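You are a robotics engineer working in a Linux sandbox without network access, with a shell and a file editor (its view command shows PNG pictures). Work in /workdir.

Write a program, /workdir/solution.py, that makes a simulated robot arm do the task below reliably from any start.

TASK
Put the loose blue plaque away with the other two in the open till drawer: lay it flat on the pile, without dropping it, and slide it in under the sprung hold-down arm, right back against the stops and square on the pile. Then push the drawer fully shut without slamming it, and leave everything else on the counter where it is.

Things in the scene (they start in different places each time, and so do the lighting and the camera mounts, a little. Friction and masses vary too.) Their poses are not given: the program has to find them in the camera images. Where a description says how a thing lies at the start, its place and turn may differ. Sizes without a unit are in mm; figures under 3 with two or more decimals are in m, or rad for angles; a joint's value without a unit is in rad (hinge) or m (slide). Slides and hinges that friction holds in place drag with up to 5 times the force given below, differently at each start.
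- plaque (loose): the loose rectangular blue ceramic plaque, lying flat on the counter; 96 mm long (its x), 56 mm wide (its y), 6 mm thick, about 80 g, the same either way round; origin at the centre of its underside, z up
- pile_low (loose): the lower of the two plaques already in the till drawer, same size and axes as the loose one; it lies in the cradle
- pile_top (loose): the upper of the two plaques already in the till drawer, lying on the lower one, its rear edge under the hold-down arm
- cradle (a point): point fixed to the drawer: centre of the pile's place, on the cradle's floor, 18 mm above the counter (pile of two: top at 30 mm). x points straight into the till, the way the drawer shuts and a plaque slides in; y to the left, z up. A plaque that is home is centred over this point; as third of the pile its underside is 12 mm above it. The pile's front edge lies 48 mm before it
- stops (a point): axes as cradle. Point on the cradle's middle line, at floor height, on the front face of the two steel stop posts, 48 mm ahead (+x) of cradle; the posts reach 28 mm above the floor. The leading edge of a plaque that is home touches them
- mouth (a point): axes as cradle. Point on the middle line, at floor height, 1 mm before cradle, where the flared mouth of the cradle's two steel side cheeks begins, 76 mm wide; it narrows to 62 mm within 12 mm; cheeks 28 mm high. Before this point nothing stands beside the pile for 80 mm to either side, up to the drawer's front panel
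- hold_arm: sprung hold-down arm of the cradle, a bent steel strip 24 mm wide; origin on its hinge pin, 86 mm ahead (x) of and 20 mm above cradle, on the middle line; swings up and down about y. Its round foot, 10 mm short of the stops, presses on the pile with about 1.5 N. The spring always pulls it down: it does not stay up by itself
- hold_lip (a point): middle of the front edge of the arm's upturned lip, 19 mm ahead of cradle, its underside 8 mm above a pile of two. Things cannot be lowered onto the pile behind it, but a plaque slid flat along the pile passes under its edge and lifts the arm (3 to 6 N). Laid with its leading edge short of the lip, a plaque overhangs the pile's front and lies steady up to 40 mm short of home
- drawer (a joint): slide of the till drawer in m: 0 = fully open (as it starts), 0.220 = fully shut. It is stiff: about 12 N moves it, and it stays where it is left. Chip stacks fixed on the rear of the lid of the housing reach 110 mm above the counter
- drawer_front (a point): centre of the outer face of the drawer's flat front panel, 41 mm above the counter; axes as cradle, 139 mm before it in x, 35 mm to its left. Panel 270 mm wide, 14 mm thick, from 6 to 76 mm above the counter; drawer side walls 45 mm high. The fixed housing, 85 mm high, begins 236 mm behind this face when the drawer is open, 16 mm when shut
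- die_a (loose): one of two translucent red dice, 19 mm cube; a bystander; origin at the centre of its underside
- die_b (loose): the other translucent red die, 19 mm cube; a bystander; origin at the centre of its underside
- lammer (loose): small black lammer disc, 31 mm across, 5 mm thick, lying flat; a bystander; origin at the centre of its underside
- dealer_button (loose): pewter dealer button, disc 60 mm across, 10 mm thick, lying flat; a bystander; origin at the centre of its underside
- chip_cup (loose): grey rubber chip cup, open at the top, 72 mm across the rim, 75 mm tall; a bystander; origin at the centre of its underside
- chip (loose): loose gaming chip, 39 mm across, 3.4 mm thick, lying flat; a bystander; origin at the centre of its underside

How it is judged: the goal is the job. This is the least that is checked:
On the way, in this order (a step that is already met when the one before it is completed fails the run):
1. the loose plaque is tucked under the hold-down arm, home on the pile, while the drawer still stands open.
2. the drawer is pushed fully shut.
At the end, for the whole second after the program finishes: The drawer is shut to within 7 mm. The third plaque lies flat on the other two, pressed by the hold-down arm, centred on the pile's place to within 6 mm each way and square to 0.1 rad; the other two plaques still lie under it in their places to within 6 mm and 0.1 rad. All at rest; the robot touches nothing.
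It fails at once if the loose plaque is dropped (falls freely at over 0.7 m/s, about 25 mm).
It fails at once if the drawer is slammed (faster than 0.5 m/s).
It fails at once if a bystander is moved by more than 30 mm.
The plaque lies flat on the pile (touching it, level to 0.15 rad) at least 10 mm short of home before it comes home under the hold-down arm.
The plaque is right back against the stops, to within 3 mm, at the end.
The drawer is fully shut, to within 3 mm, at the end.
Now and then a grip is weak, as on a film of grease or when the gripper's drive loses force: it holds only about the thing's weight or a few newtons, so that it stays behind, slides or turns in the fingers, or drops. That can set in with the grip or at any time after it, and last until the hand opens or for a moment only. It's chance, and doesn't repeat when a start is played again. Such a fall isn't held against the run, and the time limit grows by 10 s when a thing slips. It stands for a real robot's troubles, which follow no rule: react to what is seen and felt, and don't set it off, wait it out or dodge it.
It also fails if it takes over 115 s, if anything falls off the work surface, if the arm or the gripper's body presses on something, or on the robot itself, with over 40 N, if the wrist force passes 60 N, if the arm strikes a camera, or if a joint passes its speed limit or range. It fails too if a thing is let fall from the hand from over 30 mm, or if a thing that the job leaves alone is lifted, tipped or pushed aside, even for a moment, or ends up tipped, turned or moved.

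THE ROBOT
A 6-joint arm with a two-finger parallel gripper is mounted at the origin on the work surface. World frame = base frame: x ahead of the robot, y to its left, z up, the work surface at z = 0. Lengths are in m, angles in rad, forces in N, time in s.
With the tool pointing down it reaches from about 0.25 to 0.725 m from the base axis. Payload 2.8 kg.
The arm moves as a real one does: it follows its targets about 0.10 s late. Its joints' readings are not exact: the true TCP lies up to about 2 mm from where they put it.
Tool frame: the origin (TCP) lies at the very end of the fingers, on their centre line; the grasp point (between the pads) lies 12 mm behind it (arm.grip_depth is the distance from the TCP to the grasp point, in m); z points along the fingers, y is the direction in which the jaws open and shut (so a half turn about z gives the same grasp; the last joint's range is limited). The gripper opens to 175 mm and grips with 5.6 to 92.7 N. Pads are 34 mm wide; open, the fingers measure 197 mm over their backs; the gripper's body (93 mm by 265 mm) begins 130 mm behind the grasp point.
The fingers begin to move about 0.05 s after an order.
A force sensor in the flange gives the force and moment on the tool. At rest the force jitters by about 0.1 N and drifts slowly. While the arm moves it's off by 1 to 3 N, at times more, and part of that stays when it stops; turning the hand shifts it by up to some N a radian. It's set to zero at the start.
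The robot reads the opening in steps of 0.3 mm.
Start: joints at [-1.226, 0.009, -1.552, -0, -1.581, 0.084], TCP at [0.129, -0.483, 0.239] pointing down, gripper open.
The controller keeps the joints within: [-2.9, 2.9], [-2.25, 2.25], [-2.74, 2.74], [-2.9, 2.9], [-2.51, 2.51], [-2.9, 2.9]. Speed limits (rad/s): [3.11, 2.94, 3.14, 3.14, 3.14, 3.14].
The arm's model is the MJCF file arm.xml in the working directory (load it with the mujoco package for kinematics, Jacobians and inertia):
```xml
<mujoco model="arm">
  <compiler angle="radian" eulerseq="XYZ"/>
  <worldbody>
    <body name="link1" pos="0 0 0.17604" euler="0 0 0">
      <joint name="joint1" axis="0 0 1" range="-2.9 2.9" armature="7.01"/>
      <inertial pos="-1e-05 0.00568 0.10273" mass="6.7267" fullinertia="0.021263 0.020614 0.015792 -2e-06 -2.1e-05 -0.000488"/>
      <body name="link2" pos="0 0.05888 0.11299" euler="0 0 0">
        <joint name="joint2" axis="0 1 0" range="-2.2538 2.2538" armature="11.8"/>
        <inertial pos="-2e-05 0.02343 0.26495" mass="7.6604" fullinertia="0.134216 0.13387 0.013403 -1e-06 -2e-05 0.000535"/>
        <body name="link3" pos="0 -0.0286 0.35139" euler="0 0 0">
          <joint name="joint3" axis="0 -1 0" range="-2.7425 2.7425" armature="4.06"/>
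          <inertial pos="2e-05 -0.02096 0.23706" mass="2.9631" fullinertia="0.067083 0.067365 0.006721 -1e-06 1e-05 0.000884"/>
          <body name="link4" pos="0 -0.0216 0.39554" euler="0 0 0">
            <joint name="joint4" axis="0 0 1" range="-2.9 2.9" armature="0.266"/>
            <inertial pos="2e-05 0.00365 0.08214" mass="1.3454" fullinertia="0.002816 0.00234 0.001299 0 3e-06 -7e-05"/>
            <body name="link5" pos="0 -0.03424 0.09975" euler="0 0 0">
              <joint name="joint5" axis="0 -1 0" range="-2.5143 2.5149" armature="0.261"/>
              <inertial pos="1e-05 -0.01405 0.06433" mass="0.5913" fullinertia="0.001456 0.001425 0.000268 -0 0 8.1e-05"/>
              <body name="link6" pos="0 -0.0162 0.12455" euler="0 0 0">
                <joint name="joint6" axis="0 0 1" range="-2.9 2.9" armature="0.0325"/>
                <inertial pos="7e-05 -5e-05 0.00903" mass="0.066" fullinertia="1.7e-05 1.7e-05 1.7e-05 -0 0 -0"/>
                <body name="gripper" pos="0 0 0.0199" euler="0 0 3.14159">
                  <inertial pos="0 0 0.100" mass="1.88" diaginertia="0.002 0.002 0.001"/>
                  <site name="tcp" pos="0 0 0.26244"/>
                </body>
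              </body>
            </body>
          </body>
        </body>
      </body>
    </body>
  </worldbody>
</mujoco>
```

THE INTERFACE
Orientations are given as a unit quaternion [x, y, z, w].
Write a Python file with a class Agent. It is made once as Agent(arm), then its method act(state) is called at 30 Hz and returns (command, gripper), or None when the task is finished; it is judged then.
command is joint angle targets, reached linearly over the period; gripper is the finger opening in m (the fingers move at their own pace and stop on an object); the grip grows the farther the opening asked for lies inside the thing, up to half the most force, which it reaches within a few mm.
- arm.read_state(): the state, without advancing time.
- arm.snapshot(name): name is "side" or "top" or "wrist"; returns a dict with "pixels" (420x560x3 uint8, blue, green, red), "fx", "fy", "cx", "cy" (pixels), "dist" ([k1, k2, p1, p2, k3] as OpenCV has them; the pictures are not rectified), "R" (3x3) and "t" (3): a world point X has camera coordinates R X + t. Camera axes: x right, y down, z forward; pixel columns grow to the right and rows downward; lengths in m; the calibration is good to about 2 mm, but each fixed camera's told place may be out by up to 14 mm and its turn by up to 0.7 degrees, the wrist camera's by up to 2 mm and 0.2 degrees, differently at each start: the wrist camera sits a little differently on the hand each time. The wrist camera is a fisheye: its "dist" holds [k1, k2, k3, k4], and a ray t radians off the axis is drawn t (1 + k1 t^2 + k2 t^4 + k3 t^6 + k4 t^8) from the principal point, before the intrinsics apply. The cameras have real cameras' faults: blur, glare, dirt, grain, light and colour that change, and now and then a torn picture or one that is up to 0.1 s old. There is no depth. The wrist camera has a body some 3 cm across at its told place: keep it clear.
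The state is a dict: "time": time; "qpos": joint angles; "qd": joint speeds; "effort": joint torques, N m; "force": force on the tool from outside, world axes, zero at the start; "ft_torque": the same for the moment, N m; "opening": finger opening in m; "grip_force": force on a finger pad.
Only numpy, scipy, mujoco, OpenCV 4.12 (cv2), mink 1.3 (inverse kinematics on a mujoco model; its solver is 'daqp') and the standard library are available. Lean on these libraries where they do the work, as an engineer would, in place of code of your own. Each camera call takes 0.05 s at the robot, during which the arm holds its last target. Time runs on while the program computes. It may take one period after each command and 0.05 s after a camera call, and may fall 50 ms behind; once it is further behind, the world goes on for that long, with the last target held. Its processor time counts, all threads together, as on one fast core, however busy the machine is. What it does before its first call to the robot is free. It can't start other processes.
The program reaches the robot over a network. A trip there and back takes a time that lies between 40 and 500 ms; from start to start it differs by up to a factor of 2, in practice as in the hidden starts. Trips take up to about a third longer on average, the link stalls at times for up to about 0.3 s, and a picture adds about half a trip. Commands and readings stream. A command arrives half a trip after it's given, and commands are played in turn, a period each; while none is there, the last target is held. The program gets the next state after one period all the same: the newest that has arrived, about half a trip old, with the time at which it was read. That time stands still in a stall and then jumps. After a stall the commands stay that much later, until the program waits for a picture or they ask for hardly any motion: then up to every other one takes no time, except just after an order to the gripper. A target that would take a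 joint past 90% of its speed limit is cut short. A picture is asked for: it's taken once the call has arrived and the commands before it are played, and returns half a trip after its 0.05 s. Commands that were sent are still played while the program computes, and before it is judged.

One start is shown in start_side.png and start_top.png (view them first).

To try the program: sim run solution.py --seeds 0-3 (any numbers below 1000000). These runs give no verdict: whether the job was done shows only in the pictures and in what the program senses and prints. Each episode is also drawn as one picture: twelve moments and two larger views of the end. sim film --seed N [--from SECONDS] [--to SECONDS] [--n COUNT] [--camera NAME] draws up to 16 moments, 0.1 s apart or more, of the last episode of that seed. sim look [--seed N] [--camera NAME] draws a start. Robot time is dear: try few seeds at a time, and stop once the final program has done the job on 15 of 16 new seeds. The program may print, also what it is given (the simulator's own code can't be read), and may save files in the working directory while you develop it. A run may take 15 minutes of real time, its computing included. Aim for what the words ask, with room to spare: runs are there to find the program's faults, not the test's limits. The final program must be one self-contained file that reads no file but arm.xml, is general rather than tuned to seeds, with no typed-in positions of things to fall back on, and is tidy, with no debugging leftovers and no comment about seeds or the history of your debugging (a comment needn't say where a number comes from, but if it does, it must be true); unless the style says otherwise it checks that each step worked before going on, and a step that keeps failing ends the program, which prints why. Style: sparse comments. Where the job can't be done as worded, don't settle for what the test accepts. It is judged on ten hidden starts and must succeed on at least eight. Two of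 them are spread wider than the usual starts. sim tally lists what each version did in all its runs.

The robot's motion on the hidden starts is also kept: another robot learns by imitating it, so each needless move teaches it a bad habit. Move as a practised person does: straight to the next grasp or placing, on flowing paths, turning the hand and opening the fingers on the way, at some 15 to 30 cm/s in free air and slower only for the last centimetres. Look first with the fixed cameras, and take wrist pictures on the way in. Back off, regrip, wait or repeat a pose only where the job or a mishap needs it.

View /workdir/start_side.png

View /workdir/start_top.png

```bash
cd /workdir; ls -la; cat arm.xml | head -5; sim --help; sim run --help; sim look --help; sim film --help; nproc; python -V
```

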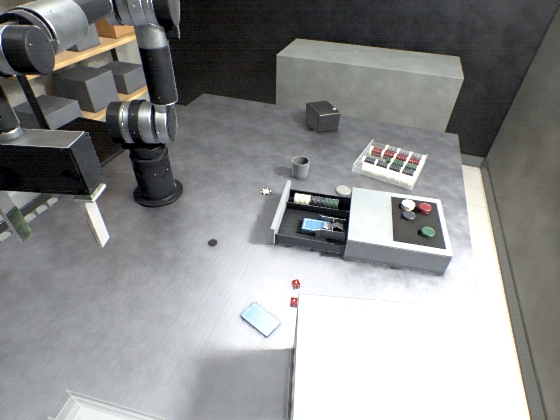

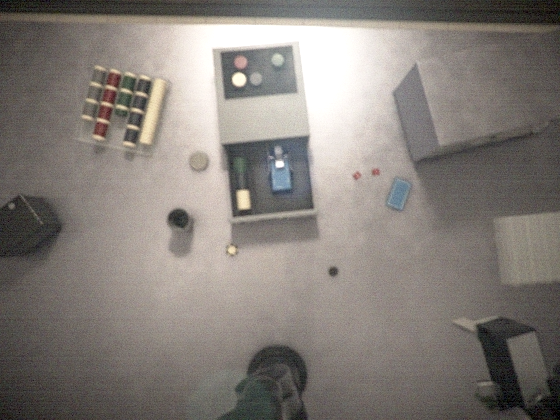

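```text
total 764
drwxr-xr-x  3 agent agent   4096 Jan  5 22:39 .
drwxr-xr-x 23 root  root    4096 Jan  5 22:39 ..
-rw-r--r--  1 agent agent   2090 Jan  1  1970 arm.xml
drwxr-xr-x  2 agent agent   4096 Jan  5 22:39 pics
-rw-r--r--  1 agent agent 326690 Jan  1  1970 start_side.png
-rw-r--r--  1 agent agent 436866 Jan  1  1970 start_top.png
<mujoco model="arm">
  <compiler angle="radian" eulerseq="XYZ"/>
  <worldbody>
    <body name="link1" pos="0 0 0.17604" euler="0 0 0">
      <joint name="joint1" axis="0 0 1" range="-2.9 2.9" armature="7.01"/>
usage: sim [-h] {run,look,film,tally} ...

positional arguments:
  {run,look,film,tally}

options:
  -h, --help            show this help message and exit
usage: sim run [-h] [--seeds SEEDS] [--film] program

positional arguments:
  program

options:
  -h, --help     show this help message and exit
  --seeds SEEDS
  --film
usage: sim look [-h] [--seed SEED] [--camera CAMERA]

options:
  -h, --help       show this help message and exit
  --seed SEED
  --camera CAMERA
usage: sim film [-h] [--seed SEED] [--from START] [--to STOP] [--n N]
                [--camera CAMERA]

options:
  -h, --help       show this help message and exit
  --seed SEED
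  --from START
  --to STOP
  --n N
  --camera CAMERA
4
Python 3.13.15
```

```bash
cd /workdir; ls pics; for s in 0 1 2 3 4 5; do sim look --seed $s; done; sim look --seed 0 --camera wrist; ls pics; sim tally
```

```text
picture: /workdir/pics/look_1.png
picture: /workdir/pics/look_2.png
picture: /workdir/pics/look_3.png
picture: /workdir/pics/look_4.png
picture: /workdir/pics/look_5.png
picture: /workdir/pics/look_6.png
picture: /workdir/pics/look_7.png
look_1.png
look_2.png
look_3.png
look_4.png
look_5.png
look_6.png
look_7.png
no runs yet
```

View /workdir/pics/look_1.png

View /workdir/pics/look_7.png

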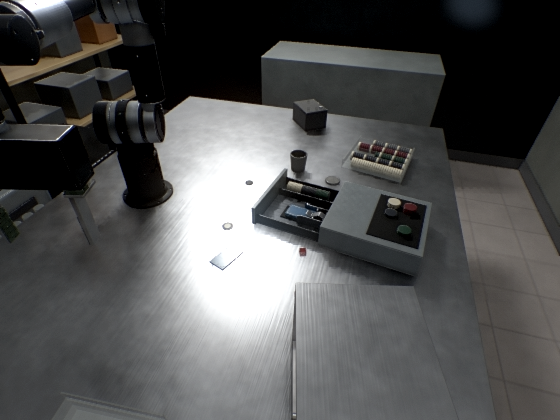

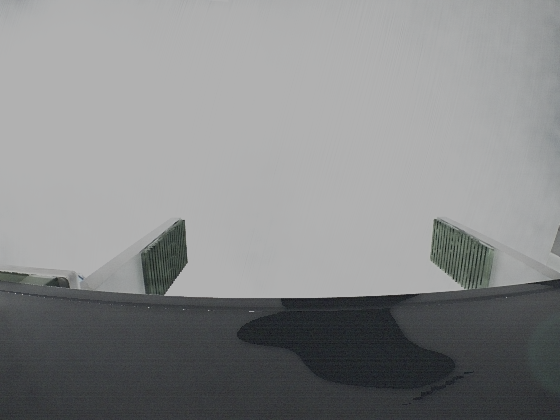

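```bash
cd /workdir; mkdir -p data; cat > probe0.py <<'E'
import pickle,time,numpy as np
class Agent:
    def __init__(s,arm): s.arm=arm
    def act(s,st):
        d={}
        t=[st['time']]
        for n in ['top','side','wrist','top']:
            d[n+('2' if n in d else '')]=s.arm.snapshot(n); t.append(s.arm.read_state()['time'])
        d['state']=st
        name='data/s_%d.pkl'%(time.time()*1000)
        pickle.dump(d,open(name,'wb'))
        print(name,np.round(t,2),s.arm.grip_depth,[a for a in dir(s.arm) if a[0]!='_'])
        return None
E
sim run probe0.py --seeds 0-11; ls data pics
```

```text
seed 0: ran (3.83 s)
  peaks (forces smoothed over 0.04 s; joint_speed as a share of its limit): {'wrist_N': 0.04, 'joint_speed': 0.0}
  printed:
    data/s_1799214345088.pkl [0.   0.43 1.08 1.71 2.33] 0.0115 ['MotionError', 'grip_depth', 'read_state', 'snapshot']
seed 1: ran (3.24 s)
  peaks (forces smoothed over 0.04 s; joint_speed as a share of its limit): {'wrist_N': 0.04, 'joint_speed': 0.0}
  printed:
    data/s_1799214344783.pkl [0.   0.34 0.82 1.3  1.8 ] 0.0115 ['MotionError', 'grip_depth', 'read_state', 'snapshot']
seed 2: ran (3.29 s)
  peaks (forces smoothed over 0.04 s; joint_speed as a share of its limit): {'wrist_N': 0.04, 'joint_speed': 0.0}
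  printed:
    data/s_1799214344891.pkl [0.   0.34 0.84 1.33 1.84] 0.0115 ['MotionError', 'grip_depth', 'read_state', 'snapshot']
seed 3: ran (4.18 s)
  peaks (forces smoothed over 0.04 s; joint_speed as a share of its limit): {'wrist_N': 0.04, 'joint_speed': 0.0}
  printed:
    data/s_1799214345204.pkl [0.   0.51 1.23 1.93 2.66] 0.0115 ['MotionError', 'grip_depth', 'read_state', 'snapshot']
seed 4: ran (3.59 s)
  peaks (forces smoothed over 0.04 s; joint_speed as a share of its limit): {'wrist_N': 0.04, 'joint_speed': 0.0}
  printed:
    data/s_1799214350904.pkl [0.   0.4  0.98 1.55 2.12] 0.0115 ['MotionError', 'grip_depth', 'read_state', 'snapshot']
seed 5: ran (3.72 s)
  peaks (forces smoothed over 0.04 s; joint_speed as a share of its limit): {'wrist_N': 0.04, 'joint_speed': 0.0}
  printed:
    data/s_1799214351053.pkl [0.   0.42 1.02 1.63 2.22] 0.0115 ['MotionError', 'grip_depth', 'read_state', 'snapshot']
seed 6: ran (4.26 s)
  peaks (forces smoothed over 0.04 s; joint_speed as a share of its limit): {'wrist_N': 0.04, 'joint_speed': 0.0}
  printed:
    data/s_1799214352798.pkl [0.   0.52 1.25 1.99 2.73] 0.0115 ['MotionError', 'grip_depth', 'read_state', 'snapshot']
seed 7: ran (4.49 s)
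  peaks (forces smoothed over 0.04 s; joint_speed as a share of its limit): {'wrist_N': 0.04, 'joint_speed': 0.0}
  printed:
    data/s_1799214352790.pkl [0.   0.55 1.35 2.15 2.93] 0.0115 ['MotionError', 'grip_depth', 'read_state', 'snapshot']
seed 8: ran (4.32 s)
  peaks (forces smoothed over 0.04 s; joint_speed as a share of its limit): {'wrist_N': 0.04, 'joint_speed': 0.0}
  printed:
    data/s_1799214358730.pkl [0.   0.52 1.28 2.04 2.77] 0.0115 ['MotionError', 'grip_depth', 'read_state', 'snapshot']
seed 9: ran (3.6 s)
  peaks (forces smoothed over 0.04 s; joint_speed as a share of its limit): {'wrist_N': 0.04, 'joint_speed': 0.0}
  printed:
    data/s_1799214358280.pkl [0.   0.4  0.98 1.54 2.12] 0.0115 ['MotionError', 'grip_depth', 'read_state', 'snapshot']
seed 10: ran (3.87 s)
  peaks (forces smoothed over 0.04 s; joint_speed as a share of its limit): {'wrist_N': 0.04, 'joint_speed': 0.0}
  printed:
    data/s_1799214360591.pkl [0.   0.44 1.08 1.72 2.38] 0.0115 ['MotionError', 'grip_depth', 'read_state', 'snapshot']
seed 11: ran (3.15 s)
  peaks (forces smoothed over 0.04 s; joint_speed as a share of its limit): {'wrist_N': 0.04, 'joint_speed': 0.0}
  printed:
    data/s_1799214359698.pkl [0.   0.33 0.79 1.25 1.72] 0.0115 ['MotionError', 'grip_depth', 'read_state', 'snapshot']
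12 run
data:
s_1799214344783.pkl
s_1799214344891.pkl
s_1799214345088.pkl
s_1799214345204.pkl
s_1799214350904.pkl
s_1799214351053.pkl
s_1799214352790.pkl
s_1799214352798.pkl
s_1799214358280.pkl
s_1799214358730.pkl
s_1799214359698.pkl
s_1799214360591.pkl

pics:
look_1.png
look_2.png
look_3.png
look_4.png
look_5.png
look_6.png
look_7.png
```

```bash
cd /workdir/data; i=0; for n in 45088 44783 44891 45204 50904 51053 52798 52790 58730 58280 60591 59698; do mv s_17992143$n.pkl start$i.pkl; i=$((i+1)); done; cd ..
cat > v.py <<'E'
import pickle,numpy as np,cv2,mujoco
np.set_printoptions(precision=4,suppress=True)
D=[pickle.load(open(f'data/start{i}.pkl','rb')) for i in range(12)]
for c in ['top','side']:
    cv2.imwrite(f'pics/all_{c}.png',np.vstack([np.hstack([D[r*3+k][c]['pixels'] for k in range(3)]) for r in range(4)]))
m=mujoco.MjModel.from_xml_path('arm.xml');d=mujoco.MjData(m)
for x in D[:4]:
    for c in ['top','side','wrist']:
        s=x[c];print(c,[round(s[k],1) for k in ['fx','fy','cx','cy']],np.array(s['dist']),-np.array(s['R']).T@s['t'],list(s.keys()))
    d.qpos[:]=x['state']['qpos'];mujoco.mj_forward(m,d);R=d.site_xmat[0].reshape(3,3);p=d.site_xpos[0]
    print(p,R,R.T@(-np.array(s['R']).T@s['t']-p),R.T@np.array(s['R']).T,sep='\n')
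print(D[0]['state'])
E
python v.py
```

View /workdir/pics/all_top.png

View /workdir/pics/all_side.png

```text
top [377.5, 377.1, 287.9, 210.0] [-0.0546  0.0641  0.0003 -0.     -0.0207] [ 0.4111 -0.0216  1.1948] ['pixels', 'fx', 'fy', 'cx', 'cy', 'dist', 'R', 't']
side [344.4, 344.0, 277.5, 210.8] [-0.0497  0.0598 -0.0006  0.0012 -0.021 ] [ 0.7614 -0.8733  0.7664] ['pixels', 'fx', 'fy', 'cx', 'cy', 'dist', 'R', 't']
wrist [366.9, 366.6, 279.5, 209.5] [-0.012  0.     0.     0.   ] [ 0.1678 -0.5413  0.4816] ['pixels', 'fx', 'fy', 'cx', 'cy', 'dist', 'R', 't']
[ 0.1289 -0.483   0.2382]
[[ 0.2579 -0.9662 -0.0001]
 [-0.9662 -0.2579  0.0006]
 [-0.0006 -0.0001 -1.    ]]
[ 0.0662 -0.0225 -0.2434]
[[-0.0003 -0.9826 -0.1856]
 [ 1.     -0.0002 -0.0001]
 [ 0.     -0.1856  0.9826]]
top [377.5, 377.1, 287.9, 210.0] [-0.0546  0.0641  0.0003 -0.     -0.0207] [ 0.3828 -0.0083  1.2101] ['pixels', 'fx', 'fy', 'cx', 'cy', 'dist', 'R', 't']
side [344.4, 344.0, 277.5, 210.8] [-0.0497  0.0598 -0.0006  0.0012 -0.021 ] [ 0.7609 -0.8594  0.7829] ['pixels', 'fx', 'fy', 'cx', 'cy', 'dist', 'R', 't']
wrist [366.9, 366.6, 279.5, 209.5] [-0.012  0.     0.     0.   ] [ 0.1678 -0.5413  0.4816] ['pixels', 'fx', 'fy', 'cx', 'cy', 'dist', 'R', 't']
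[ 0.1289 -0.483   0.2382]
[[ 0.2579 -0.9662 -0.0001]
 [-0.9662 -0.2579  0.0006]
 [-0.0006 -0.0001 -1.    ]]
[ 0.0662 -0.0225 -0.2434]
[[-0.0002 -0.9826 -0.1856]
 [ 1.     -0.0002 -0.0001]
 [ 0.     -0.1856  0.9826]]
top [377.5, 377.1, 287.9, 210.0] [-0.0546  0.0641  0.0003 -0.     -0.0207] [0.4011 0.0044 1.2259] ['pixels', 'fx', 'fy', 'cx', 'cy', 'dist', 'R', 't']
side [344.4, 344.0, 277.5, 210.8] [-0.0497  0.0598 -0.0006  0.0012 -0.021 ] [ 0.7601 -0.8514  0.8065] ['pixels', 'fx', 'fy', 'cx', 'cy', 'dist', 'R', 't']
wrist [366.9, 366.6, 279.5, 209.5] [-0.012  0.     0.     0.   ] [ 0.1678 -0.5413  0.4816] ['pixels', 'fx', 'fy', 'cx', 'cy', 'dist', 'R', 't']
[ 0.1289 -0.483   0.2382]
[[ 0.2579 -0.9662 -0.0001]
 [-0.9662 -0.2579  0.0006]
 [-0.0006 -0.0001 -1.    ]]
[ 0.0662 -0.0225 -0.2434]
[[-0.0003 -0.9826 -0.1856]
 [ 1.     -0.0002 -0.0001]
 [ 0.     -0.1856  0.9826]]
top [377.5, 377.1, 287.9, 210.0] [-0.0546  0.0641  0.0003 -0.     -0.0207] [ 0.4142 -0.0111  1.2229] ['pixels', 'fx', 'fy', 'cx', 'cy', 'dist', 'R', 't']
side [344.4, 344.0, 277.5, 210.8] [-0.0497  0.0598 -0.0006  0.0012 -0.021 ] [ 0.7408 -0.8417  0.7709] ['pixels', 'fx', 'fy', 'cx', 'cy', 'dist', 'R', 't']
wrist [366.9, 366.6, 279.5, 209.5] [-0.012  0.     0.     0.   ] [ 0.1678 -0.5413  0.4816] ['pixels', 'fx', 'fy', 'cx', 'cy', 'dist', 'R', 't']
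[ 0.1289 -0.483   0.2382]
[[ 0.2579 -0.9662 -0.0001]
 [-0.9662 -0.2579  0.0006]
 [-0.0006 -0.0001 -1.    ]]
[ 0.0662 -0.0225 -0.2434]
[[-0.0003 -0.9826 -0.1856]
 [ 1.     -0.0002 -0.0001]
 [ 0.     -0.1856  0.9826]]
{'time': 0.0, 'qpos': array([-1.2264,  0.0089, -1.5523,  0.0001, -1.5809,  0.0836]), 'qd': array([ 0.0007, -0.0005, -0.0006, -0.0008, -0.0023, -0.0004]), 'effort': array([  0.0126, -33.6039,  31.4111,  -1.2009,  -0.0174,   0.0063]), 'force': array([0., 0., 0.]), 'ft_torque': array([-0.    , -0.0007,  0.0004]), 'grip_force': 0.0, 'opening': 0.17496}
```

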